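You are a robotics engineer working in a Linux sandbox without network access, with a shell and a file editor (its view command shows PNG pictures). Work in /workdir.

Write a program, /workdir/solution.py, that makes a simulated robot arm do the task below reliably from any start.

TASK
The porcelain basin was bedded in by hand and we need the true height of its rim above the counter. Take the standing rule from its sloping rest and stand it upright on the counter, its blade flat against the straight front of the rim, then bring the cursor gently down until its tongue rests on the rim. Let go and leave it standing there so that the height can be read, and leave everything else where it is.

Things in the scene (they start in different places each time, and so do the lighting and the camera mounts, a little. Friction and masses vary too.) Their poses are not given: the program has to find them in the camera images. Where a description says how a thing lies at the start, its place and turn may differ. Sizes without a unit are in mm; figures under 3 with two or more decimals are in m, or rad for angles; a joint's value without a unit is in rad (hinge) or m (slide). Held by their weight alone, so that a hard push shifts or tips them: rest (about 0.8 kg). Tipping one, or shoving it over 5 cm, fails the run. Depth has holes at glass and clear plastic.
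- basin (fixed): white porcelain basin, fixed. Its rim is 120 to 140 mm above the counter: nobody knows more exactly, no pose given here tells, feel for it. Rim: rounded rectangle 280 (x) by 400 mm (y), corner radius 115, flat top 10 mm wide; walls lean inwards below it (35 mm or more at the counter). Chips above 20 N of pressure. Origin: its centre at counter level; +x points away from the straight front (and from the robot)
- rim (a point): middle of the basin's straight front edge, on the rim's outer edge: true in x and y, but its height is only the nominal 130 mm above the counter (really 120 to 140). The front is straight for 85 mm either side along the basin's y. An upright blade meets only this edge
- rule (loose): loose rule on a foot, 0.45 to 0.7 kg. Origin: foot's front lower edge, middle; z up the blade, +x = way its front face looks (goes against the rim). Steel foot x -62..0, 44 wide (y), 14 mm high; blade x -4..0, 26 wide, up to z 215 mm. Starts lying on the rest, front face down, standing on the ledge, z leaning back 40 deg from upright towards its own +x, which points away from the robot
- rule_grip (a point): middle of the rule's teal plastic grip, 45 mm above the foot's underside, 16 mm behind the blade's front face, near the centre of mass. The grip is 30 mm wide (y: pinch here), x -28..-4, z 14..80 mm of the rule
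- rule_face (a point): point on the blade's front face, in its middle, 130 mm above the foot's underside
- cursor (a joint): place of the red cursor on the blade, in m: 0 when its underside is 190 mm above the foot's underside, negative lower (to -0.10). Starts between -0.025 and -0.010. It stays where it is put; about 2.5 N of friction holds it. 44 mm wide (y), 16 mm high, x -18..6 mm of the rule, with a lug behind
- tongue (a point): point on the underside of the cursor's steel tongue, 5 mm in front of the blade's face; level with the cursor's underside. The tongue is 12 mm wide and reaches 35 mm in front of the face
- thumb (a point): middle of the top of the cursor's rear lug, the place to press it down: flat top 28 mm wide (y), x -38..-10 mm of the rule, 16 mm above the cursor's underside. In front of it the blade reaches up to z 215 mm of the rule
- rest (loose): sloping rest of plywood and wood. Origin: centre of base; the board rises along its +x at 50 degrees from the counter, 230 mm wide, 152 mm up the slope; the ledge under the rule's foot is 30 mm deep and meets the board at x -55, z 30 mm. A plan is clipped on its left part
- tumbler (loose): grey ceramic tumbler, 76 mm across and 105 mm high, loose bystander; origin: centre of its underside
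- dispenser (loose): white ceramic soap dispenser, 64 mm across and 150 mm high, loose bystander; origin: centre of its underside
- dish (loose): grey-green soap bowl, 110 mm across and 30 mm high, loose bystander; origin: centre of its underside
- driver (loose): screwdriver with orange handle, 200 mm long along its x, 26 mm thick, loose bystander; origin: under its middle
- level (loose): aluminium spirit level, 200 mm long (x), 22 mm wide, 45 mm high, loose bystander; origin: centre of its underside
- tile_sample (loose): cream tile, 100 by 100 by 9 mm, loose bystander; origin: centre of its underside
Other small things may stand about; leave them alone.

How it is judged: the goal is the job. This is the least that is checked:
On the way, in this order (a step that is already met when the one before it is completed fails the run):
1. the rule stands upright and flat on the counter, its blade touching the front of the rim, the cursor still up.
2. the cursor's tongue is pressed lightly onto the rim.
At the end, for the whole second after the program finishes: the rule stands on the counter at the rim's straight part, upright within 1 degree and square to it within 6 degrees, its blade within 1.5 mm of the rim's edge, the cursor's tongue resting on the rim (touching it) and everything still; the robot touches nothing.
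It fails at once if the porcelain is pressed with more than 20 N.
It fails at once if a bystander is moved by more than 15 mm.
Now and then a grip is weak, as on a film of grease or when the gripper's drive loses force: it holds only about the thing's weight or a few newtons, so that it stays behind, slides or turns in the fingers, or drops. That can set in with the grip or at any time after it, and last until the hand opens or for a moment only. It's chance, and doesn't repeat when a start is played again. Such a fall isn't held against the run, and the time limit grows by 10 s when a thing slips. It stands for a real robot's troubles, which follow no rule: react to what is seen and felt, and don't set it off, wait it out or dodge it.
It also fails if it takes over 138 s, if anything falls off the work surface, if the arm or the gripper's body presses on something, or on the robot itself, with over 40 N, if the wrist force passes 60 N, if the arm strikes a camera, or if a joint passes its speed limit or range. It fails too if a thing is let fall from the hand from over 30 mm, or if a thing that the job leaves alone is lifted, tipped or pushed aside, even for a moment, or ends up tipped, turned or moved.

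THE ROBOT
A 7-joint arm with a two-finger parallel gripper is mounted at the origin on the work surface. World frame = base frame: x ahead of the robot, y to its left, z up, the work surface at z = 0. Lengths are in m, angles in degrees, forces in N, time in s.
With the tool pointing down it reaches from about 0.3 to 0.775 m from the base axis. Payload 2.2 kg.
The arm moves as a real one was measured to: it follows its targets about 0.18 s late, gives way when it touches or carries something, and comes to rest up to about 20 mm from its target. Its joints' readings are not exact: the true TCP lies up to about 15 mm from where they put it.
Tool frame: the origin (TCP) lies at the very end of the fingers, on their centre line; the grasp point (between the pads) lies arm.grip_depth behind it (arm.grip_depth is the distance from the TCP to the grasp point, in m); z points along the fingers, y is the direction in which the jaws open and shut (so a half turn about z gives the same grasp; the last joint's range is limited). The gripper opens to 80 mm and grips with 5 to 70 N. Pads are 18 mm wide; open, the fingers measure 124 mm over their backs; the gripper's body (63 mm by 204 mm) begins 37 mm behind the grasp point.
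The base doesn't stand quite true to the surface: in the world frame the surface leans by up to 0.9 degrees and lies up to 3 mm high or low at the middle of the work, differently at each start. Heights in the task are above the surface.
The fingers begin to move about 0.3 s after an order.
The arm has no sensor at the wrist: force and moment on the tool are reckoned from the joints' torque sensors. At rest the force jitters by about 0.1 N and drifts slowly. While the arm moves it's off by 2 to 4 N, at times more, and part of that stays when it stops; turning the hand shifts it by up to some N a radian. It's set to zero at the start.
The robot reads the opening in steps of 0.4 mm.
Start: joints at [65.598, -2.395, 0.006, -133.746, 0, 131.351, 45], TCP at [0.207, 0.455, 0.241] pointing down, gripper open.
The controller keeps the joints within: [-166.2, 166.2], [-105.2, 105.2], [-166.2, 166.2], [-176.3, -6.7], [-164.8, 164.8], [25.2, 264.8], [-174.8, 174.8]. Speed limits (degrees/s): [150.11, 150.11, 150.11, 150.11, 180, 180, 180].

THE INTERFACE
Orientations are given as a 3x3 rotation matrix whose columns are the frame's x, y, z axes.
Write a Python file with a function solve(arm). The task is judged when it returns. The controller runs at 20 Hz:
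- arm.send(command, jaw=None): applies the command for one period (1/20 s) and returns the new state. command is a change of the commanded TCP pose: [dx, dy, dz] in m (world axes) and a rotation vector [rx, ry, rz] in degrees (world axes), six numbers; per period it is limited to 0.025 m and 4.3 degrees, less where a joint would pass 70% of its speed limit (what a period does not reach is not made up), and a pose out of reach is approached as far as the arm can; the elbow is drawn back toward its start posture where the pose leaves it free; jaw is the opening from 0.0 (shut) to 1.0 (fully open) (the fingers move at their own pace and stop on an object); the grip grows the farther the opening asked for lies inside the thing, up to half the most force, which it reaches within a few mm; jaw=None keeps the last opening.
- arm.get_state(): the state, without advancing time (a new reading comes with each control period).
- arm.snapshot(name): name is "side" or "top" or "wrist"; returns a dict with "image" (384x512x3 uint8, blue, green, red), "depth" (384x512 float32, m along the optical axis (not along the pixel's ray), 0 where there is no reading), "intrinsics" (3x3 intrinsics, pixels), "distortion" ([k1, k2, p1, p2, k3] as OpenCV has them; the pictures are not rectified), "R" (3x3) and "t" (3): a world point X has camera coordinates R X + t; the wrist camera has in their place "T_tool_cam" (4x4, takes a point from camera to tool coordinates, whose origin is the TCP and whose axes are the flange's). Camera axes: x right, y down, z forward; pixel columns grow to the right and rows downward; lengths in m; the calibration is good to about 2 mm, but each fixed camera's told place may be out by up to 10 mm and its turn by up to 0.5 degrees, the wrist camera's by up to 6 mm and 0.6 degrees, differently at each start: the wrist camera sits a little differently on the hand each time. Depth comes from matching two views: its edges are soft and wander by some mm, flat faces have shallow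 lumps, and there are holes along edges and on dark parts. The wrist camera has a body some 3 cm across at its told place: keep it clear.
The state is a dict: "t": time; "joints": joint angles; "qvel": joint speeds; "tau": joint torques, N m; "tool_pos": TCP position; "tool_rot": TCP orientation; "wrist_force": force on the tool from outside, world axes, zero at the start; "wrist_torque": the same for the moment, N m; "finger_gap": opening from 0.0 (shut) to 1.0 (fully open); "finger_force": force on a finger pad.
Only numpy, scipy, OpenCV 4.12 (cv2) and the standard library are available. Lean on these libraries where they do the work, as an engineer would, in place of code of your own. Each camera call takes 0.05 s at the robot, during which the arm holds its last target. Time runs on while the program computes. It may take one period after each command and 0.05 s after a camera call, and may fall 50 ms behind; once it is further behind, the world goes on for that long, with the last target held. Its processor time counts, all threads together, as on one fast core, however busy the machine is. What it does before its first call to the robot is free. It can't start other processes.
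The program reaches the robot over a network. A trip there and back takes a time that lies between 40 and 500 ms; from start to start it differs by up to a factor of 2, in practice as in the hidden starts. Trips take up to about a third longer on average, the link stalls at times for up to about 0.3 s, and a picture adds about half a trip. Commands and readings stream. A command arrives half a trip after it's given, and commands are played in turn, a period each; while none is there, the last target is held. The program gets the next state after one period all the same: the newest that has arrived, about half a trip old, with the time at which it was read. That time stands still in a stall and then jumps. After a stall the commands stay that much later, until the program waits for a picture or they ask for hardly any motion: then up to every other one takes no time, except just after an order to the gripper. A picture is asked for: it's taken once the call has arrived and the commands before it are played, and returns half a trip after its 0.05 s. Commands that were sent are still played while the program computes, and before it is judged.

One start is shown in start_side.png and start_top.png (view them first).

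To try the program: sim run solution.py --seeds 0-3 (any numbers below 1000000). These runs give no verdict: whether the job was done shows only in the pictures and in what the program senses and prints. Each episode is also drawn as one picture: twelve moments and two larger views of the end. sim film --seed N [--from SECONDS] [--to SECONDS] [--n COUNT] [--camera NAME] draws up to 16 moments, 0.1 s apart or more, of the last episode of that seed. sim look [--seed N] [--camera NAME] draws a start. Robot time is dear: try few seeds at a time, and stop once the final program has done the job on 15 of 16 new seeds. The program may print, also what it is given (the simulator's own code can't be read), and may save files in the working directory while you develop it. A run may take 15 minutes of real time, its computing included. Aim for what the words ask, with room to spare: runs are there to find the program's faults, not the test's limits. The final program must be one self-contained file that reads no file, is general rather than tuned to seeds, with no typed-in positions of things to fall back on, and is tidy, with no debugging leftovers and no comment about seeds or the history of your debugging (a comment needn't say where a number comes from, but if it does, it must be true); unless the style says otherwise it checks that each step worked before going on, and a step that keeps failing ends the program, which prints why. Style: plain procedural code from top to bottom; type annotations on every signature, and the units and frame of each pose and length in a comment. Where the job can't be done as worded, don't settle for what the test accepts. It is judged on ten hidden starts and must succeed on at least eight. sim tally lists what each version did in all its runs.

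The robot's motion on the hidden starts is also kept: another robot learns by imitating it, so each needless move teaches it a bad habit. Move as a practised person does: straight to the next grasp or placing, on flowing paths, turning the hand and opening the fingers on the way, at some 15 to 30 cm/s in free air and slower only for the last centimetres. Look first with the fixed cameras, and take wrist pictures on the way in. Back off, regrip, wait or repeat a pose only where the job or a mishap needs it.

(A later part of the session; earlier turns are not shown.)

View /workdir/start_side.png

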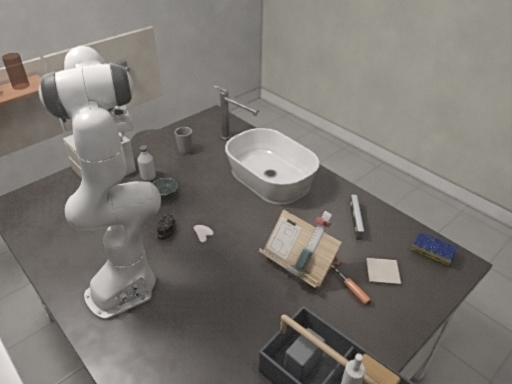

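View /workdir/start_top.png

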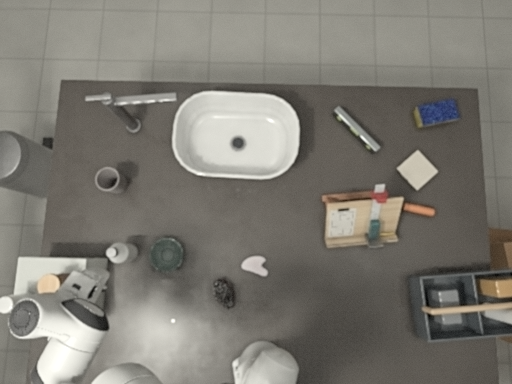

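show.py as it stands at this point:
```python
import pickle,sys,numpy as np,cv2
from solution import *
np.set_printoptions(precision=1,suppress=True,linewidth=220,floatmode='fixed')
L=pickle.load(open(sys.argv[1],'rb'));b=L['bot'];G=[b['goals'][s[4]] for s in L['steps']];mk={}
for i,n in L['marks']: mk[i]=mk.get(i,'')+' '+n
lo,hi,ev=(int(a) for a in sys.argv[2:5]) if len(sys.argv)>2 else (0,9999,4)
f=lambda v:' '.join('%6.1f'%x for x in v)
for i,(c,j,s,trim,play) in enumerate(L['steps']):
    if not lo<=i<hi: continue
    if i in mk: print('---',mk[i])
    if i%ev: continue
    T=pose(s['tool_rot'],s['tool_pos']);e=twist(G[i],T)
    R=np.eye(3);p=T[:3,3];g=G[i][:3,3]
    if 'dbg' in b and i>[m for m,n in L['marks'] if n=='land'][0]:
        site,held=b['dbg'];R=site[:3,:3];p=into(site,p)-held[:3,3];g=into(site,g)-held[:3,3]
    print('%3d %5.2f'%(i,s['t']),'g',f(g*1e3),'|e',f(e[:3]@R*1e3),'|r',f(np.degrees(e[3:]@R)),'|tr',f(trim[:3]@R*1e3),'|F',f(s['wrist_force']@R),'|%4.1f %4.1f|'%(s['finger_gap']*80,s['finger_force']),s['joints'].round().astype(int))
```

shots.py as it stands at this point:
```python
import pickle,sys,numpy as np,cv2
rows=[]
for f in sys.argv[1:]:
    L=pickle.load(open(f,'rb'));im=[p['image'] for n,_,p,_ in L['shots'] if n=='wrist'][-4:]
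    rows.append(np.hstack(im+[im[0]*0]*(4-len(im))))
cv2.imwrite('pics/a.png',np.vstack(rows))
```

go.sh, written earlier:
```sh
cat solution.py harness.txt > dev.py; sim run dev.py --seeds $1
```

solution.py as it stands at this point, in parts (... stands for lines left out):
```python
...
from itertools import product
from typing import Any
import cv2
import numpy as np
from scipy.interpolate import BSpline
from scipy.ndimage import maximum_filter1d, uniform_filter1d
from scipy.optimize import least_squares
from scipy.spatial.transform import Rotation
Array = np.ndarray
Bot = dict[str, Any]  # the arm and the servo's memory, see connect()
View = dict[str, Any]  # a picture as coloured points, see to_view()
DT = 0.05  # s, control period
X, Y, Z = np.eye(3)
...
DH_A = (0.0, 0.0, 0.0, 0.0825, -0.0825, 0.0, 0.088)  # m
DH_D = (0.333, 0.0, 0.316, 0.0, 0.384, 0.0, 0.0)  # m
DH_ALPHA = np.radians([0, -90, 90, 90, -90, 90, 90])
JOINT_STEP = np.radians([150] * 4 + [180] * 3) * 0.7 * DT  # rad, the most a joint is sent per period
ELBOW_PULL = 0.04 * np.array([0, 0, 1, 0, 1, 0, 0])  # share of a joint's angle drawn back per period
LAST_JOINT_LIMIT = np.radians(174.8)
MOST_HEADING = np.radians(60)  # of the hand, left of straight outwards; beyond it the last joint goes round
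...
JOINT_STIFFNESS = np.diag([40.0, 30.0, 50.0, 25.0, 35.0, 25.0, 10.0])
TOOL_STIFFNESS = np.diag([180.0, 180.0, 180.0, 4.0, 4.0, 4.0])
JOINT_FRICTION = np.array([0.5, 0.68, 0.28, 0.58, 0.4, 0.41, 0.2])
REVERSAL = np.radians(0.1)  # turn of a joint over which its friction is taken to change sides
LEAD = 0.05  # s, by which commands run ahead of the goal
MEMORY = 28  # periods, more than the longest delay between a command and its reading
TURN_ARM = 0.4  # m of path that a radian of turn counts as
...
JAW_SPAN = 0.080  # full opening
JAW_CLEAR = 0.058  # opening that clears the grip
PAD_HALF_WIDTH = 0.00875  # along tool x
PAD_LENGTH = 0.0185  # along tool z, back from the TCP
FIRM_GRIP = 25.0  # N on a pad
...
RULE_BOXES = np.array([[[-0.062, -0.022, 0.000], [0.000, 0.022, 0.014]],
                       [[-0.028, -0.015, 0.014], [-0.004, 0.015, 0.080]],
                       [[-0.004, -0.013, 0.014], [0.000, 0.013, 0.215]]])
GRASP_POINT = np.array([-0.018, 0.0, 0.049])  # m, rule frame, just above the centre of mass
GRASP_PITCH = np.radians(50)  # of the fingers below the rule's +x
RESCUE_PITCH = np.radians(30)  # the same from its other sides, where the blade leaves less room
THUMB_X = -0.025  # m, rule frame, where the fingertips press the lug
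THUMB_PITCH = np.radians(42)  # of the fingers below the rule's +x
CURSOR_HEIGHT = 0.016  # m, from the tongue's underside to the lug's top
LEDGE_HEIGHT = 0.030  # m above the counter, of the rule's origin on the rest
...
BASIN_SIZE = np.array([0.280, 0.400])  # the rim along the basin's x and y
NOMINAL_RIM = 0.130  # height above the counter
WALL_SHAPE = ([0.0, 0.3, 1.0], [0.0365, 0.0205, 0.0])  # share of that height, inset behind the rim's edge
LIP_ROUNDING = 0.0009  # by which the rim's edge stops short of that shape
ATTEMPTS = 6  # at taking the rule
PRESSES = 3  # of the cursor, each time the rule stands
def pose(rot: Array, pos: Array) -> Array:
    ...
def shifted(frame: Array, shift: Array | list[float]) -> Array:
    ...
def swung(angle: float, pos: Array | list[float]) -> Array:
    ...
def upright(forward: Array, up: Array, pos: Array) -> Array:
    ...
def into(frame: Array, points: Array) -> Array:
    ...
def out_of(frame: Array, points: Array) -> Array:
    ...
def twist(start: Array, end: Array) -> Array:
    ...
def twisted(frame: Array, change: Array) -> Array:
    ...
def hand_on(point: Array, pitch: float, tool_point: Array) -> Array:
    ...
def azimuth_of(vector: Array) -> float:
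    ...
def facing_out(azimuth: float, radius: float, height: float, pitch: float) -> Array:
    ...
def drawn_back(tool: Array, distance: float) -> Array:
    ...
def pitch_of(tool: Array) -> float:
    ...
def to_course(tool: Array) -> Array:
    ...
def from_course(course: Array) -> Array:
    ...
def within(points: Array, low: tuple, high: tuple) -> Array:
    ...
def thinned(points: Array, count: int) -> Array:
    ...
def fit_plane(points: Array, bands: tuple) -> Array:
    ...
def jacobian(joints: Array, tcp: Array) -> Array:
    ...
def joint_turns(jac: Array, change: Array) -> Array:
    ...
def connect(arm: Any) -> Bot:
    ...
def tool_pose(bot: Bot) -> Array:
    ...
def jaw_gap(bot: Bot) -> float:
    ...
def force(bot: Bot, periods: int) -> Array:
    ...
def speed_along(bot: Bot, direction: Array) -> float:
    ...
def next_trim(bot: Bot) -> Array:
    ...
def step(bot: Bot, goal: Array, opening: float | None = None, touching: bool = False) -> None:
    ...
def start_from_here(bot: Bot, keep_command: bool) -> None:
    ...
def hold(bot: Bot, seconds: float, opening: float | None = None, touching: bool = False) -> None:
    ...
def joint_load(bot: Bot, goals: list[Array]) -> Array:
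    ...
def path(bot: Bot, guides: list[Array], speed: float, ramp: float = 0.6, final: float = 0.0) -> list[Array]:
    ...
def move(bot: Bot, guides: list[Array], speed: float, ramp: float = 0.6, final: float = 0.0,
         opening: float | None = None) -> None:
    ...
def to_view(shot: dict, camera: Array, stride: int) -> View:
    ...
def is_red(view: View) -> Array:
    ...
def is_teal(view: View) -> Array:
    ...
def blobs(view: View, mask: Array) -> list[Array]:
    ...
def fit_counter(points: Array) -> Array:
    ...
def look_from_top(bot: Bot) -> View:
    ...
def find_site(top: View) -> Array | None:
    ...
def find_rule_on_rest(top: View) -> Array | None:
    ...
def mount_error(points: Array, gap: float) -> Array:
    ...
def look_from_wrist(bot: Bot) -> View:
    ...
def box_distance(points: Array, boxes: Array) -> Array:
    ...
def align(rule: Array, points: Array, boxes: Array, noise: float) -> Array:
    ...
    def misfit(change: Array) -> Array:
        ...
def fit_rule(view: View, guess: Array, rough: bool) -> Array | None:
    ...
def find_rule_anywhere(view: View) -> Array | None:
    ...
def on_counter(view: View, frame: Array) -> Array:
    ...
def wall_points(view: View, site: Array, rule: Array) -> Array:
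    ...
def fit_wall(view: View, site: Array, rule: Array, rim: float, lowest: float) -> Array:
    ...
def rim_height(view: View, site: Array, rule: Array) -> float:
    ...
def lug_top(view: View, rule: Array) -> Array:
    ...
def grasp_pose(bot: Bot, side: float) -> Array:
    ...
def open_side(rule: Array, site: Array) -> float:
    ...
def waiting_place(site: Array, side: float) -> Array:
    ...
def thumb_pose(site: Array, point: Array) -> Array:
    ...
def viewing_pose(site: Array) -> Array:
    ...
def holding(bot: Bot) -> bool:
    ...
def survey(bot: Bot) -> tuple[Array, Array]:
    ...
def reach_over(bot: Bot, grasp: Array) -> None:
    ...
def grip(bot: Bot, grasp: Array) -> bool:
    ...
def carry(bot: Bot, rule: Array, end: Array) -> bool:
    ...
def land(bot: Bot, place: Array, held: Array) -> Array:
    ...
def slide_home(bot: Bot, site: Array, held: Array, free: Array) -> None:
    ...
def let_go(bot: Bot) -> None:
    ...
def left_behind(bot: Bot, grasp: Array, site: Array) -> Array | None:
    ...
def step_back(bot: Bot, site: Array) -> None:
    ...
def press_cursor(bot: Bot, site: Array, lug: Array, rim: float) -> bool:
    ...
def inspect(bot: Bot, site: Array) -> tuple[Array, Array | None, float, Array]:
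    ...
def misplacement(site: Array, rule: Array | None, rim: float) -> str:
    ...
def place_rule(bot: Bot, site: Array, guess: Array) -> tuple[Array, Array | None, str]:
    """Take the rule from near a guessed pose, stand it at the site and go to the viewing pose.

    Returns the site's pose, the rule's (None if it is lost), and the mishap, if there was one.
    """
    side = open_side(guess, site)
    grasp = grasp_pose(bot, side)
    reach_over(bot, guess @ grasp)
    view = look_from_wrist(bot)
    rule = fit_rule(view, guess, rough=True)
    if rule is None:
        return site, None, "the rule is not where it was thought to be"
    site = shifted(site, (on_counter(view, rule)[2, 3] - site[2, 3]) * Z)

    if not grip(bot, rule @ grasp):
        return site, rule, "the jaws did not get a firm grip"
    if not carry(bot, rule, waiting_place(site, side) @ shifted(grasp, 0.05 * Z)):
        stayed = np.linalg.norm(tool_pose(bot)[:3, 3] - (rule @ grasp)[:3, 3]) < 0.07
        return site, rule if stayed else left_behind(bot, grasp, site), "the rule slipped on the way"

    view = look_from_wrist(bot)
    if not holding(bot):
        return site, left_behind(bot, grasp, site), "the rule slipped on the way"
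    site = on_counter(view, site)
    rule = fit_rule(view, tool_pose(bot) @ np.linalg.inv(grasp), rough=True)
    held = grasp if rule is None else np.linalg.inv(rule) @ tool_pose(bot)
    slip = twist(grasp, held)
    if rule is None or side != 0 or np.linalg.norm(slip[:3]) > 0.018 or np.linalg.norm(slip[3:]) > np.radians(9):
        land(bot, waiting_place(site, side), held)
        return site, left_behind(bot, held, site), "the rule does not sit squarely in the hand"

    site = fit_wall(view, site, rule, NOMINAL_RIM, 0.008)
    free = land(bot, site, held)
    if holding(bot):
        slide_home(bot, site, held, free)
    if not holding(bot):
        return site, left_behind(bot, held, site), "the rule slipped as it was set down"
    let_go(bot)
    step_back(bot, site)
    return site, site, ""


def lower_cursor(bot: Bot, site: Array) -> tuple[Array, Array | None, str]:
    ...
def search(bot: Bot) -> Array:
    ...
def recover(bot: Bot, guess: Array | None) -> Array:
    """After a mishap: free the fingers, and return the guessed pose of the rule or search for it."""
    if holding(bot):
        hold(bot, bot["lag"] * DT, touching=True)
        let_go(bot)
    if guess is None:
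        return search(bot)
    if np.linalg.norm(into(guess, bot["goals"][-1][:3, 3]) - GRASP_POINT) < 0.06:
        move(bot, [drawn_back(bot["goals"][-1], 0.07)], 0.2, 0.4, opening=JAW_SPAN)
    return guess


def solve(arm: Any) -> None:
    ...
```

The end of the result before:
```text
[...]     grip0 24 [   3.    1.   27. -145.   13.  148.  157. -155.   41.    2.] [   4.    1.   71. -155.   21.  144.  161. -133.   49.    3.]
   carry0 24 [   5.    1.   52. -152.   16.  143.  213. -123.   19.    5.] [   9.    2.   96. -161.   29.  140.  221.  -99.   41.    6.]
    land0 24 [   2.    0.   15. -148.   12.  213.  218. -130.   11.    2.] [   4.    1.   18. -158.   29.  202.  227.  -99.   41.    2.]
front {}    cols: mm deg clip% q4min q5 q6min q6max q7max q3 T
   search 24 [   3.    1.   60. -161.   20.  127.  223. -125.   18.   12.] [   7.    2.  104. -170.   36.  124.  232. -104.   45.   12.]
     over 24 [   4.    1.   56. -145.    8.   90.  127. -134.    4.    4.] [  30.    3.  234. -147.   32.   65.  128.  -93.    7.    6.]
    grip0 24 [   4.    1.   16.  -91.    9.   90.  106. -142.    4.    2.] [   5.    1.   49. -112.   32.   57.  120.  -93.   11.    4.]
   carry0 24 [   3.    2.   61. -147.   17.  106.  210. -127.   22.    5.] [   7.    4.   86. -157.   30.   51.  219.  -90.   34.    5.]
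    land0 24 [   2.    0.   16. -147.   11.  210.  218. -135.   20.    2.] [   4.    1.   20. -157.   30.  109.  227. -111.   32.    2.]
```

```bash
cd /workdir && python3 - <<'E'
s=open('solution.py').read()
a='''    if holding(bot):
        hold(bot, bot["lag"] * DT, touching=True)
        let_go(bot)
'''
assert a in s
s=s.replace(a,'''    hold(bot, bot["lag"] * DT, touching=True)
    let_go(bot)
''').replace("0.2, 0.4, opening=JAW_SPAN)\n    return guess","0.2, 0.4)\n    return guess")
open('solution.py','w').write(s)
E
sh go.sh 2-4
```

```text
seed 2: ran (26.84 s, 0.35 s of it while the program computed)
  peaks (forces smoothed over 0.04 s; joint_speed as a share of its limit): {'wrist_N': 10.11, 'joint_speed': 0.69}
  printed:
    15.0 land held [-5.18 -1.95 -0.25 -1.47 -0.15 -0.82] lag 10.2
    16.5 home [-2.41  0.71  1.43] [-4.96 -0.44 11.98]
    19.4 insp [ 0.55 -4.11 -0.52 -0.88 -0.05  0.15] face 0.44 rim 131.6 tongue 43.61
    25.3 insp [ 0.48 -3.74 -0.5  -0.06 -0.01  0.32] face 0.46 rim 131.8 tongue 0.22
    The rule stands at the rim and its cursor is down, at about 132 mm.
    data/r_49c55f78.pkl
seed 3: ran (29.18 s, 0.36 s of it while the program computed)
  peaks (forces smoothed over 0.04 s; joint_speed as a share of its limit): {'wrist_N': 9.8, 'joint_speed': 0.52}
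  printed:
    16.0 land held [-2.54  2.41 -4.29  0.05 -0.05  0.02] lag 10.3
    17.9 home [-1.7   0.13 -2.27] [-4.13  0.56  8.27]
    20.9 insp [ 1.47  1.5  -0.9   0.02 -0.19  0.43] face 1.06 rim 121.4 tongue 52.08
    27.6 insp [ 1.27  1.47 -0.53  0.14 -0.04  0.92] face 1.18 rim 121.7 tongue 0.08
    The rule stands at the rim and its cursor is down, at about 122 mm.
    data/r_290dd635.pkl
seed 4: ran (28.44 s, 0.33 s of it while the program computed)
  peaks (forces smoothed over 0.04 s; joint_speed as a share of its limit): {'wrist_N': 12.09, 'joint_speed': 0.67}
  printed:
    15.8 land held [-4.53 -1.47 -0.35 -1.43 -0.13  0.66] lag 11.9
    17.2 home [-3.82  1.1  -0.76] [-6.71 -0.93  9.51]
    20.2 insp [ 0.67 -3.26 -0.82  0.48 -0.09 -0.89] face 0.45 rim 131.2 tongue 44.89
    26.9 insp [ 0.62 -7.49 -0.7   0.23  0.01 -0.37] face 0.64 rim 131.4 tongue 0.09
    The rule stands at the rim and its cursor is down, at about 131 mm.
    data/r_c7246905.pkl
seed 2 drawn, picture: /workdir/pics/film_16_2.png
seed 3 drawn, picture: /workdir/pics/film_16_3.png
seed 4 drawn, picture: /workdir/pics/film_16_4.png
3 run
```

View /workdir/pics/film_16_4.png

```bash
cd /workdir && python3 show.py data/r_c7246905.pkl 60 460 4; python3 shots.py data/r_49c55f78.pkl data/r_c7246905.pkl
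```

View /workdir/pics/a.png

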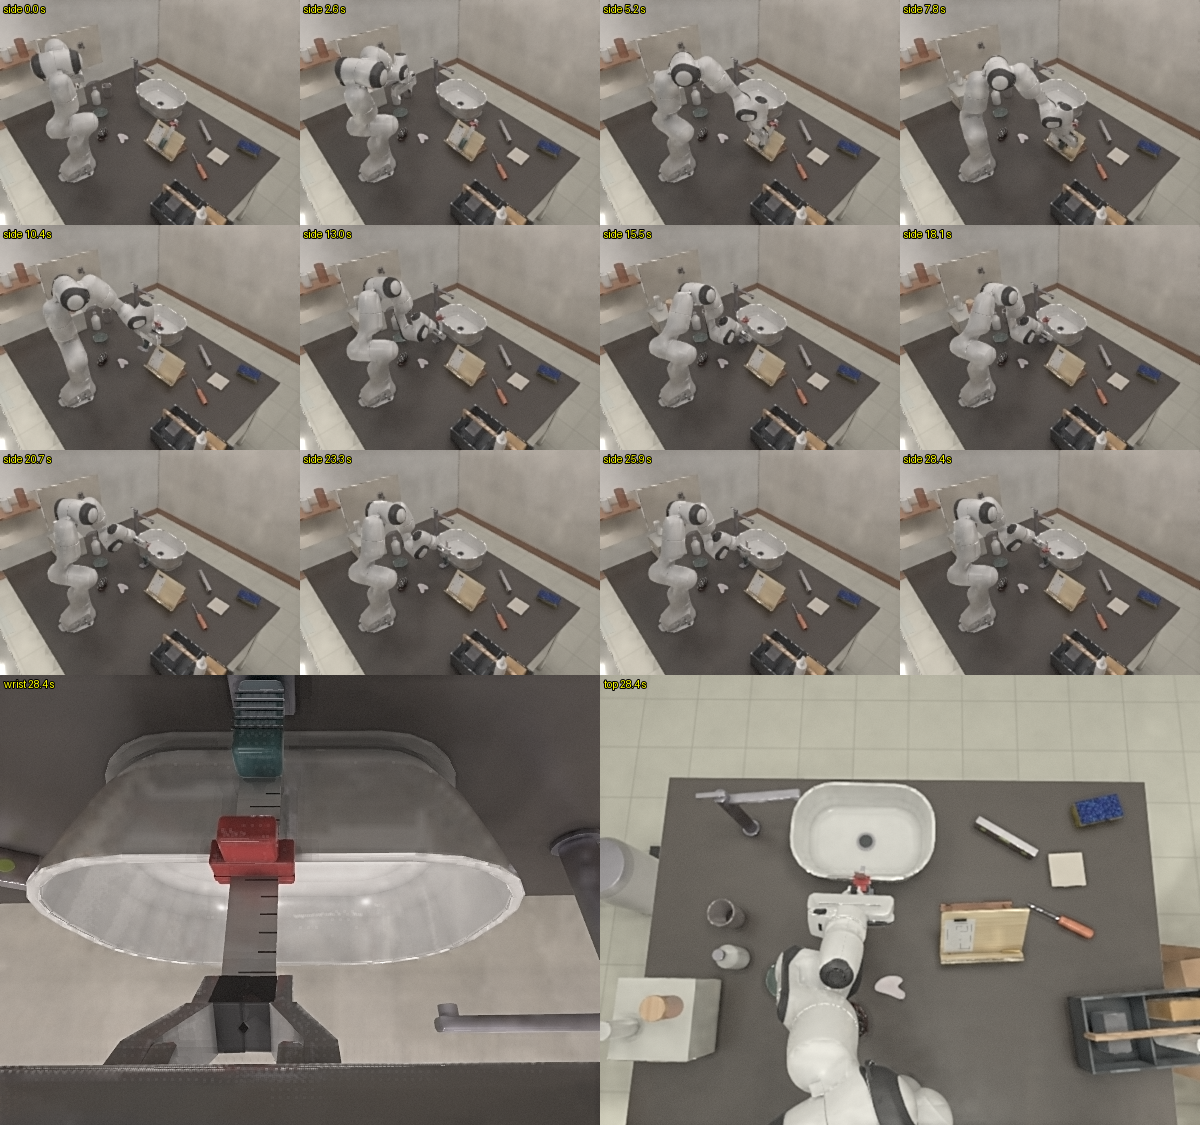

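```text
 60  3.52 g  405.4  -79.7  225.2 |e  -16.8  122.0   11.1 |r   -0.0    0.5  -17.3 |tr   -0.9   -0.2    0.8 |F    3.4    0.4    0.5 |79.8  0.0| [  35  -23  -30 -153  -14  131  -71]
 64  3.73 g  408.1 -124.2  216.1 |e  -17.8  122.8   16.4 |r    0.3    0.9  -16.7 |tr   -0.9   -0.2    0.9 |F    3.8   -0.2    0.8 |79.8  0.0| [  31  -23  -33 -153  -15  131  -83]
 68  3.89 g  408.9 -168.7  202.2 |e  -18.8  133.4   28.6 |r    1.0    0.9  -17.2 |tr   -0.8   -0.2    0.9 |F    4.0   -0.1   -0.5 |79.8  0.0| [  28  -23  -35 -152  -15  131  -93]
 72  3.97 g  407.7 -209.5  178.6 |e  -16.9  158.8   51.5 |r    1.4    0.7  -19.8 |tr   -0.7   -0.2    0.9 |F    4.5   -0.5   -0.4 |79.8  0.0| [  27  -23  -36 -152  -15  131  -97]
 76  4.31 g  406.4 -227.5  149.9 |e  -11.1  102.8   66.8 |r    1.4   -0.5  -11.7 |tr   -0.5   -0.2    0.9 |F    4.1   -0.0    1.8 |79.8  0.0| [  22  -18  -41 -150  -15  135 -118]
 80  4.51 g  406.3 -228.5  140.3 |e   -9.6   71.4   64.1 |r    0.9   -0.2   -8.0 |tr   -0.3   -0.2    0.9 |F    4.4    0.7   -0.3 |79.8  0.0| [  21  -14  -43 -148  -12  137 -128]
 84  4.69 g  406.3 -228.5  140.2 |e   -7.5   43.3   48.9 |r    1.3   -0.4   -3.8 |tr   -0.2   -0.3    0.9 |F    4.0   -0.3    0.4 |79.8  0.0| [  19   -8  -45 -147   -7  140 -139]
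---  grip
 88  5.73 g  401.2 -222.5  132.2 |e   -0.9    0.0    0.4 |r    0.1    0.0   -0.5 |tr    5.9   -6.6    8.6 |F    4.6    0.8   -0.3 |79.8  0.0| [   8    6  -36 -144    5  147 -156]
 92  5.94 g  406.2 -225.4  130.2 |e   -5.7    3.2    2.4 |r    0.3    0.5   -2.6 |tr    5.9   -6.4    8.6 |F    4.4    0.9   -0.2 |79.8  0.0| [   8    6  -36 -144    5  147 -156]
 96  6.08 g  413.7 -229.8  125.9 |e  -13.2    7.6    6.5 |r    0.8    1.1   -5.9 |tr    5.8   -6.4    8.5 |F    4.8    0.7   -0.9 |79.8  0.0| [   8    6  -36 -144    5  147 -156]
100  6.33 g  421.2 -234.2  119.3 |e  -17.9   11.0   14.3 |r    1.2    1.4   -8.9 |tr    5.6   -6.4    8.5 |F    4.2   -1.4    0.4 |70.1  0.0| [   5    6  -34 -144    5  147 -156]
104  6.54 g  428.4 -238.5  108.2 |e  -17.9   10.2   27.9 |r    1.1    1.1   -9.3 |tr    5.2   -6.4    7.7 |F    4.1    0.1    0.3 |58.4  0.0| [   2    6  -31 -143    5  148 -159]
108  6.74 g  433.0 -241.3   91.2 |e  -16.2    7.1   41.7 |r    0.5    1.1   -7.9 |tr    4.8   -6.0    6.3 |F    4.8    0.6    0.7 |58.0  0.0| [   0    8  -28 -142    5  149 -163]
112  6.95 g  433.7 -241.8   82.2 |e   -9.8    3.4   42.4 |r   -0.0    0.6   -4.6 |tr    4.5   -5.3    5.5 |F    4.1    1.1    1.0 |58.0  0.0| [  -3   10  -25 -141    6  151 -167]
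116  7.14 g  433.7 -241.8   81.8 |e   -3.7   -0.1   29.7 |r   -0.4    0.2   -1.8 |tr    4.3   -4.9    5.2 |F    5.7    0.7    0.4 |58.0  0.0| [  -8   12  -21 -140    7  153 -170]
120  7.35 g  433.7 -241.8   81.8 |e   -1.2   -2.5   11.2 |r   -0.5    0.2   -0.6 |tr    4.2   -4.7    5.3 |F    4.7    1.7   -0.1 |58.0  0.0| [ -12   15  -16 -139    7  155 -171]
124  7.53 g  433.7 -241.8   81.8 |e   -0.9   -2.4    1.4 |r   -0.3    0.4   -0.5 |tr    4.4   -4.5    5.4 |F    4.7    1.0   -0.9 |58.0  0.0| [ -14   17  -14 -139    7  156 -171]
128  7.74 g  433.7 -241.8   81.8 |e    0.6   -1.6    0.4 |r   -0.1    0.3   -0.5 |tr    4.4   -4.5    5.4 |F    5.2    1.1   -0.8 |58.0  0.0| [ -16   17  -13 -139    7  156 -171]
132  7.91 g  433.7 -241.8   81.8 |e    1.0   -1.4    0.3 |r    0.1    0.1   -0.6 |tr    4.4   -4.5    5.4 |F    5.9    1.6   -0.5 |58.0  0.0| [ -16   17  -12 -139    7  156 -171]
136  8.08 g  433.7 -241.8   81.8 |e    1.1   -1.0   -0.1 |r    0.4    0.1   -0.7 |tr    4.4   -4.5    5.4 |F    5.6    1.8   -0.6 |58.0  0.0| [ -17   17  -11 -139    7  156 -171]
140  8.32 g  433.7 -241.8   81.8 |e    1.4   -0.6   -0.4 |r    0.6   -0.0   -0.7 |tr    4.4   -4.5    5.4 |F    5.1    2.1   -0.0 |55.7  0.0| [ -18   17  -10 -139    7  156 -171]
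144  8.50 g  433.7 -241.8   81.8 |e    1.4   -0.6   -0.6 |r    0.6   -0.1   -0.5 |tr    4.4   -4.5    5.4 |F    5.2    2.0   -0.3 |39.9  0.0| [ -19   17   -9 -139    7  156 -171]
---  carry
148  8.74 g  433.7 -241.8   81.8 |e    2.0    0.5   -0.8 |r    0.7   -0.1   -0.2 |tr    4.4   -4.5    5.4 |F    3.6    1.4    2.7 |29.8 34.9| [ -20   17   -9 -139    6  156 -171]
152  8.89 g  433.7 -241.7   90.2 |e    2.0    0.3   -9.2 |r    0.8   -0.1   -0.1 |tr    3.6   -4.7    5.7 |F    3.7    1.3    3.4 |29.8 34.8| [ -20   17   -8 -139    6  156 -171]
156  9.11 g  433.5 -237.1  122.1 |e    2.1   -4.3  -41.1 |r    0.8   -0.1    0.0 |tr    3.2   -4.8    5.9 |F    3.9    1.4    3.5 |29.8 34.8| [ -21   17   -8 -139    6  156 -171]
160  9.34 g  432.8 -213.3  165.4 |e    2.9  -28.2  -84.3 |r    0.7    0.1    0.2 |tr    2.9   -4.8    6.0 |F    5.4    0.5   -0.9 |29.8 34.8| [ -21   17   -7 -139    5  156 -171]
164  9.51 g  432.4 -168.0  189.3 |e    3.6  -73.9 -106.2 |r    0.1    0.8    0.2 |tr    2.7   -4.8    6.0 |F    4.6    0.6   -5.8 |29.8 34.9| [ -21   16   -7 -139    4  156 -170]
168  9.74 g  433.6 -116.9  192.1 |e    2.8 -121.2  -77.5 |r   -0.1    2.6   -0.5 |tr    2.6   -4.8    6.0 |F    5.4   -1.3   -5.9 |29.8 34.9| [ -21   12   -7 -139    1  151 -167]
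172  9.94 g  436.9  -67.3  182.6 |e    3.0 -147.1  -17.7 |r   -0.2    3.7   -1.5 |tr    2.6   -4.8    6.0 |F    6.3   -1.0   -4.1 |29.8 34.9| [ -20    4   -6 -140   -1  144 -163]
176 10.13 g  442.9  -21.7  165.8 |e   -1.9 -142.1   26.2 |r   -0.4    4.8   -2.3 |tr    2.5   -4.8    6.0 |F    5.5    1.0   -3.3 |29.8 34.9| [ -18   -3   -3 -143   -1  142 -158]
180 10.32 g  452.4   18.4  144.8 |e  -14.7 -127.0   46.8 |r   -1.1    7.6   -2.9 |tr    2.4   -4.8    5.9 |F    4.1    1.5   -4.5 |29.8 34.9| [ -15   -6    1 -147   -1  143 -152]
184 10.54 g  465.1   51.7  123.9 |e  -26.9 -107.3   54.3 |r   -2.3    9.7   -3.0 |tr    2.4   -4.8    5.9 |F    4.7    0.9   -5.8 |29.8 34.9| [ -12   -6    5 -151   -1  149 -146]
188 10.72 g  479.9   76.7  107.5 |e  -40.1  -92.3   58.3 |r   -3.0   12.1   -2.2 |tr    2.4   -4.8    5.9 |F    3.7    2.0   -4.7 |29.8 34.9| [  -9   -5    7 -153   -1  155 -142]
192 10.93 g  495.6   94.1   98.1 |e  -47.6  -70.0   45.9 |r   -2.9   14.4   -0.1 |tr    2.4   -4.9    5.9 |F    5.0    1.8   -5.1 |29.8 34.9| [  -6   -1    9 -154   -2  163 -137]
196 11.14 g  511.4  105.4   95.8 |e  -53.5  -49.0   22.2 |r   -3.0   16.3    2.9 |tr    2.5   -4.9    5.9 |F    5.2    0.7   -3.8 |29.8 34.9| [  -3    5    8 -154  -12  173 -126]
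200 11.33 g  525.4  111.5   99.2 |e  -57.8  -33.6    1.0 |r   -1.9   17.8    5.3 |tr    2.7   -5.0    6.0 |F    4.6    0.5   -4.0 |29.8 34.9| [  11   11   -6 -153  -25  183 -112]
204 11.54 g  532.6  113.5  102.8 |e  -51.2  -20.8  -12.8 |r   -1.2   15.8    5.8 |tr    3.1   -5.1    6.3 |F    4.6    1.6   -5.2 |29.8 34.9| [  31   17  -24 -152  -24  192 -107]
208 11.74 g  533.8  113.8  103.5 |e  -36.3   -7.9  -14.0 |r   -0.2   10.4    3.4 |tr    3.5   -5.3    6.9 |F    3.9    1.4   -4.0 |29.8 34.9| [  43   22  -32 -151  -15  200 -107]
---  land
212 12.62 g  524.6  106.8   96.5 |e    0.4   -0.3    0.1 |r   -0.1   -0.0    0.1 |tr   13.2    1.3   14.3 |F    3.3    1.7   -3.9 |29.8 34.9| [  49   28  -34 -149    0  208 -111]
216 12.84 g  -63.0   -4.0   39.8 |e   -2.8   -0.5    0.4 |r   -0.2    0.2   -0.0 |tr   13.3    1.2   14.0 |F    3.6    1.0   -3.8 |29.8 34.9| [  49   28  -34 -149    0  208 -112]
220 13.04 g  -51.7   -3.1   38.1 |e  -14.2   -1.3    2.0 |r   -0.7    1.0   -0.4 |tr   13.2    1.3   14.0 |F    3.2    1.1   -3.9 |29.8 34.9| [  49   28  -34 -149    0  208 -112]
224 13.27 g  -37.2   -2.0   34.5 |e  -27.5   -1.7    4.9 |r   -1.2    1.9   -0.9 |tr   13.1    1.2   14.0 |F    4.0    1.2   -3.0 |29.8 34.9| [  48   28  -33 -148    1  208 -112]
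228 13.47 g  -23.5   -1.0   28.0 |e  -33.2   -1.4   12.2 |r   -1.0    2.4   -1.3 |tr   12.9    0.9   14.2 |F    3.6    0.8   -4.0 |29.8 34.9| [  45   28  -30 -147    1  208 -113]
232 13.64 g  -13.1   -0.2   17.0 |e  -32.3   -2.4   23.7 |r   -0.8    2.2   -1.6 |tr   12.7    0.7   13.9 |F    3.3    2.6   -3.3 |29.8 34.9| [  42   29  -28 -145    1  208 -113]
236 13.82 g  -10.2   -0.0    8.1 |e  -22.8   -2.9   29.5 |r   -0.4    1.5   -1.6 |tr   12.6    0.8   13.5 |F    4.4   -0.3   -4.2 |29.8 34.9| [  39   30  -25 -143    1  209 -114]
240 14.03 g  -10.0   -0.0    5.5 |e   -9.7   -2.1   24.0 |r    0.1    0.6   -1.4 |tr   12.6    0.9   13.1 |F    3.3   -0.1   -3.1 |29.8 34.9| [  36   33  -23 -140    1  210 -114]
244 14.18 g  -10.0   -0.0    3.7 |e   -2.8   -1.9   17.5 |r    0.3    0.2   -1.1 |tr   12.4    1.1   13.0 |F    3.8    1.0   -3.9 |29.8 34.9| [  34   35  -21 -139    0  211 -114]
248 14.47 g  -10.0   -0.0    1.9 |e    1.3   -1.0    3.2 |r    0.4    0.1   -0.6 |tr   12.2    1.3   13.0 |F    3.8    1.3   -4.4 |29.8 34.9| [  31   38  -19 -137    0  213 -115]
252 14.67 g  -10.0   -0.0    0.1 |e    1.7    0.4    3.1 |r    0.5    0.1   -0.1 |tr   11.9    1.3   13.6 |F    3.8    1.4   -3.5 |29.8 34.9| [  30   38  -18 -136    0  213 -116]
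256 14.86 g  -10.0   -0.0   -1.7 |e    1.8    1.0    4.1 |r    0.6    0.2    0.2 |tr   11.6    1.1   13.9 |F    3.5    0.8   -3.7 |29.8 34.9| [  30   38  -17 -136    0  213 -116]
260 15.05 g  -10.0   -0.0   -3.5 |e    1.4    0.8    4.8 |r    0.6    0.2    0.3 |tr   11.6    1.1   13.9 |F    3.9   -1.1   -4.1 |29.8 34.9| [  29   38  -16 -136    1  213 -117]
264 15.28 g  -10.0   -0.0   -5.3 |e    0.8    1.0    5.4 |r    0.5    0.1    0.1 |tr   11.6    1.1   13.9 |F    4.2   -0.1   -4.9 |29.8 34.9| [  28   38  -16 -136    2  214 -118]
268 15.45 g  -10.0   -0.0   -7.1 |e    0.7    1.7    6.3 |r    0.6   -0.1   -0.0 |tr   11.6    1.1   13.9 |F    3.0    1.2   -1.4 |29.8 34.9| [  28   38  -15 -136    3  214 -118]
272 15.64 g  -10.0   -0.0   -8.9 |e    1.5    1.1    8.2 |r    0.7   -0.2   -0.0 |tr   11.6    1.1   13.9 |F    3.7    0.6   -1.4 |29.8 34.9| [  28   38  -14 -136    3  214 -119]
---  slide_home
276 15.82 g   -9.3   -0.0   -9.8 |e    1.2    1.0    9.1 |r    0.7   -0.3   -0.0 |tr   11.6    1.1   13.9 |F    2.5    0.4   -0.2 |29.8 34.9| [  27   38  -14 -136    3  214 -119]
280 15.98 g   -7.9   -0.0   -9.8 |e   -0.0    1.0    9.0 |r    0.7   -0.4   -0.0 |tr   11.6    1.1   13.9 |F    2.3    0.7   -0.3 |29.8 34.9| [  27   38  -14 -136    4  214 -120]
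284 16.27 g   -6.5   -0.0   -9.8 |e   -0.9    0.9    9.1 |r    0.7   -0.6    0.0 |tr   11.6    1.1   13.9 |F    0.9   -0.1    0.3 |29.8 34.9| [  26   38  -13 -136    4  215 -121]
288 16.46 g   -5.1   -0.0   -9.8 |e   -1.4    1.0    9.1 |r    0.7   -0.7    0.2 |tr   11.6    1.1   13.9 |F    2.3    0.4    1.1 |29.8 34.9| [  26   38  -13 -136    4  215 -121]
292 16.66 g   -3.7   -0.0   -9.8 |e   -1.3    1.2    9.1 |r    0.7   -0.8    0.3 |tr   11.6    1.1   13.9 |F    2.9    1.1    0.4 |29.8 34.9| [  25   39  -12 -136    4  215 -121]
296 16.82 g   -2.3   -0.0   -9.8 |e   -1.7    1.2    9.1 |r    0.7   -0.8    0.4 |tr   11.6    1.1   13.9 |F    0.8    0.0    1.6 |29.8 34.9| [  25   39  -12 -135    4  214 -122]
300 16.97 g   -0.9   -0.0   -9.8 |e   -3.0    1.2    9.0 |r    0.7   -0.8    0.4 |tr   11.6    1.1   13.9 |F   -1.7   -0.3    4.4 |29.8 34.9| [  25   39  -12 -135    5  214 -122]
---  let_go
304 17.24 g    0.2   -0.0   -9.8 |e   -3.9    1.1    9.0 |r    0.7   -0.8    0.3 |tr   11.6    1.1   13.9 |F   -4.6   -0.5    7.5 |29.8 34.9| [  25   39  -12 -135    5  214 -122]
308 17.44 g    0.2   -0.0   -9.8 |e   -3.9    1.1    9.0 |r    0.7   -0.8    0.3 |tr   11.6    1.1   13.9 |F   -5.4   -0.3    7.9 |29.8 34.9| [  25   39  -11 -135    5  214 -122]
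312 17.66 g   -3.7    1.1   -0.7 |e    0.0   -0.0    0.0 |r    0.0    0.0    0.0 |tr   11.6    1.1   13.9 |F   -6.1    0.0    8.3 |29.8 34.9| [  24   38  -11 -135    5  214 -123]
---  step_back
316 17.86 g   -4.1    1.1   -0.5 |e    0.5   -0.0   -0.2 |r   -0.0    0.0    0.0 |tr   11.6    1.1   13.9 |F   -5.9    0.0    8.3 |29.8 34.9| [  24   38  -11 -135    5  214 -123]
320 18.05 g  -13.0    1.1    5.1 |e   11.9    0.7   -4.3 |r    0.2   -0.2    0.0 |tr   11.5    1.1   13.9 |F    2.3   -0.1    2.1 |35.8  0.0| [  24   38  -11 -135    5  214 -123]
324 18.24 g  -34.9    1.1   24.9 |e   38.8    1.0  -21.2 |r    0.7   -0.1    0.0 |tr   10.0    0.7   13.0 |F    4.0    0.0    0.7 |54.2  0.0| [  23   38  -10 -134    5  214 -123]
328 18.46 g  -53.2    1.2   58.1 |e   57.5    1.1  -54.1 |r    1.3    1.5    0.4 |tr    7.6    0.4   11.6 |F    3.5    0.5   -0.0 |58.0  0.0| [  23   38  -10 -134    5  214 -123]
332 18.68 g  -58.6    1.3   95.0 |e   57.1    0.5  -82.6 |r    1.6    2.6    1.0 |tr    6.3    0.2   10.8 |F    4.1    0.0   -0.2 |58.0  0.0| [  23   37  -10 -136    6  216 -124]
336 18.87 g  -53.0    1.4  132.2 |e   29.7    1.6  -98.2 |r    1.4    3.2    1.4 |tr    6.2    0.2   10.4 |F    4.1    1.1    1.6 |58.0  0.0| [  25   33  -10 -141    9  218 -127]
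340 19.07 g  -42.3    1.5  159.5 |e   -1.4    4.4  -88.1 |r    0.8    2.3    1.4 |tr    6.0    0.2   10.3 |F    2.7    1.2    0.2 |58.0  0.0| [  29   26  -11 -147   14  218 -130]
344 19.24 g  -37.3    1.5  168.7 |e  -12.3    3.7  -63.2 |r    0.0    0.2    1.1 |tr    5.8    0.1   10.3 |F    2.2    1.1    1.3 |58.0  0.0| [  32   20  -13 -150   18  218 -134]
---  inspect
348 19.38 g  -37.0    1.5  169.1 |e  -11.2    2.1  -38.9 |r   -0.6   -0.8    0.7 |tr    5.6    0.0   10.2 |F    3.3    1.0    1.4 |49.7  0.0| [  34   16  -14 -150   22  216 -138]
---  press_cursor
352 20.33 g  -35.6    1.7  179.4 |e   -0.8    0.1   -0.1 |r   -0.0   -0.0    0.1 |tr    4.9   -0.3    0.1 |F    3.3    1.2    0.9 | 0.4  0.0| [  38    9  -16 -149   31  209 -148]
356 20.58 g  -28.7    0.9  180.0 |e   -7.7    1.0   -0.7 |r   -0.1   -0.2    0.7 |tr    4.9   -0.3    0.1 |F    3.6    1.2    0.9 | 0.4  0.0| [  38    9  -16 -149   31  209 -148]
360 20.77 g  -18.6   -0.4  177.8 |e  -17.8    2.3    1.4 |r   -0.2   -0.5    1.6 |tr    4.9   -0.3    0.1 |F    3.1    1.3    0.7 | 0.4  0.0| [  38    9  -16 -149   31  209 -148]
364 20.94 g  -11.6   -1.3  169.4 |e  -24.1    3.8    9.7 |r   -0.1   -0.6    2.2 |tr    4.9   -0.4    0.2 |F    2.1    0.6    0.8 | 0.4  0.0| [  38    9  -16 -149   31  208 -148]
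368 21.16 g   -9.9   -1.6  160.8 |e  -18.2    3.3   18.3 |r    0.3   -0.2    1.6 |tr    4.9   -0.6    0.2 |F    3.3    0.8    2.2 | 0.4  0.0| [  38   10  -16 -147   33  207 -149]
372 21.38 g   -9.8   -1.6  154.5 |e   -7.5    1.9   19.6 |r   -0.0    0.1    1.0 |tr    4.8   -0.7    0.4 |F    3.1    0.6    1.1 | 0.4  0.0| [  38   12  -17 -145   33  206 -149]
376 21.57 g   -9.6   -1.7  147.5 |e   -2.4   -1.5   15.9 |r   -0.4    0.6    0.3 |tr    5.1   -0.8    0.6 |F    2.9    1.4    2.0 | 0.4  0.0| [  37   14  -17 -144   33  206 -148]
380 21.78 g   -9.5   -1.7  140.5 |e   -1.2   -3.4   14.7 |r   -0.7    0.5    0.1 |tr    5.3   -0.3    0.8 |F    3.4    0.3    1.8 | 0.4  0.0| [  36   15  -16 -144   31  208 -146]
384 21.97 g   -9.3   -1.8  133.5 |e   -0.9   -3.0   17.4 |r   -0.8    0.1    0.0 |tr    5.4    0.5    1.3 |F    2.6    0.9    3.6 | 0.4  1.0| [  36   16  -16 -144   30  209 -145]
388 22.18 g   -9.1   -1.8  126.5 |e   -1.0   -2.8   19.5 |r   -0.7   -0.1   -0.0 |tr    5.4    0.9    1.2 |F    1.1    0.7    3.8 | 0.4  1.1| [  35   17  -15 -144   29  210 -143]
392 22.38 g   -9.0   -1.8  119.8 |e   -1.4   -2.5   20.2 |r   -0.6   -0.1   -0.1 |tr    5.4    1.2    1.0 |F    1.8    0.4    3.2 | 0.4  1.1| [  34   18  -15 -144   27  210 -142]
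396 22.55 g   -8.9   -1.9  115.1 |e   -1.7   -2.4   20.0 |r   -0.5   -0.2   -0.1 |tr    5.6    1.5    1.0 |F    1.4    0.3    3.3 | 0.4  1.1| [  34   19  -15 -144   26  211 -141]
400 22.73 g   -8.8   -1.9  112.0 |e   -2.2   -2.3   17.0 |r   -0.4   -0.2   -0.0 |tr    5.8    1.7    1.1 |F    2.6    0.4    3.6 | 0.4  1.1| [  33   20  -14 -144   25  212 -140]
404 22.94 g   -8.7   -1.9  110.0 |e   -2.4   -2.1   12.5 |r   -0.3   -0.1   -0.0 |tr    5.8    1.7    1.1 |F    2.2   -0.3    3.3 | 0.4  1.1| [  33   21  -14 -143   24  213 -138]
408 23.14 g   -8.7   -1.9  108.6 |e   -2.1   -1.9    8.4 |r   -0.2    0.0   -0.1 |tr    5.8    1.7    1.1 |F   -0.4   -0.1    3.7 | 0.4  1.0| [  33   22  -14 -143   23  213 -137]
412 23.38 g   -8.7   -1.9  107.4 |e   -1.7   -1.6    5.7 |r   -0.2    0.1   -0.1 |tr    5.8    1.7    1.1 |F    0.6   -0.8    2.7 | 0.4  1.0| [  33   22  -14 -143   23  213 -137]
416 23.57 g   -8.7   -1.9  106.2 |e   -1.6   -1.5    5.1 |r   -0.1    0.1   -0.1 |tr    5.8    1.7    1.1 |F    1.9   -0.5    3.2 | 0.4  1.0| [  32   23  -14 -143   22  213 -136]
420 23.77 g   -8.6   -1.9  105.0 |e   -1.7   -1.4    4.9 |r   -0.1    0.1   -0.1 |tr    5.8    1.7    1.1 |F    0.7   -0.9    2.9 | 0.4  1.0| [  32   23  -14 -143   22  214 -136]
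424 23.97 g   -8.6   -1.9  103.8 |e   -1.8   -1.3    5.0 |r   -0.1    0.1   -0.1 |tr    5.8    1.7    1.1 |F    0.3    0.1    3.5 | 0.4  1.0| [  32   23  -14 -143   22  214 -136]
428 24.18 g   -8.6   -1.9  102.6 |e   -1.9   -1.3    4.9 |r   -0.0    0.1   -0.1 |tr    5.8    1.7    1.1 |F    0.7   -0.7    4.1 | 0.4  1.0| [  32   23  -14 -143   22  214 -136]
432 24.38 g   -8.5   -2.0  101.4 |e   -1.8   -1.3    5.8 |r   -0.0   -0.0   -0.1 |tr    5.8    1.7    1.1 |F   -0.3   -0.1    4.6 | 0.4  1.5| [  32   24  -14 -143   22  214 -135]
436 24.58 g   -8.5   -2.0  100.2 |e   -1.7   -1.2    6.9 |r    0.0   -0.1   -0.1 |tr    5.8    1.7    1.1 |F   -1.0   -0.4    5.3 | 0.4  1.9| [  32   24  -14 -143   21  214 -135]
440 24.77 g   -8.5   -2.0   99.0 |e   -1.7   -1.2    8.0 |r    0.1   -0.2   -0.2 |tr    5.8    1.7    1.1 |F   -1.4   -0.4    6.2 | 0.4  2.3| [  32   24  -14 -143   21  214 -135]
444 24.95 g   -8.5   -2.0   97.8 |e   -1.6   -1.2    9.1 |r    0.1   -0.3   -0.2 |tr    5.8    1.7    1.1 |F   -2.2   -0.7    6.2 | 0.4  2.6| [  32   24  -14 -143   21  215 -135]
448 25.18 g  -10.0   -3.1  107.3 |e    0.0    0.0   -0.5 |r    0.0   -0.1   -0.0 |tr    5.8    1.7    1.1 |F   -2.8   -0.7    7.2 | 0.4  3.1| [  32   24  -14 -143   21  215 -135]
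452 25.38 g  -10.2   -2.7  117.5 |e    0.3   -0.4  -10.7 |r    0.1   -0.3   -0.1 |tr    5.8    1.7    1.1 |F   -4.3   -1.6    8.2 | 0.4  3.4| [  32   24  -14 -143   21  215 -135]
456 25.58 g  -15.4   -0.8  142.0 |e    5.6   -2.2  -35.3 |r    0.2   -0.6   -0.1 |tr    5.8    1.7    1.2 |F   -4.4   -1.2    8.8 | 0.4  3.8| [  32   24  -14 -143   21  215 -135]
```

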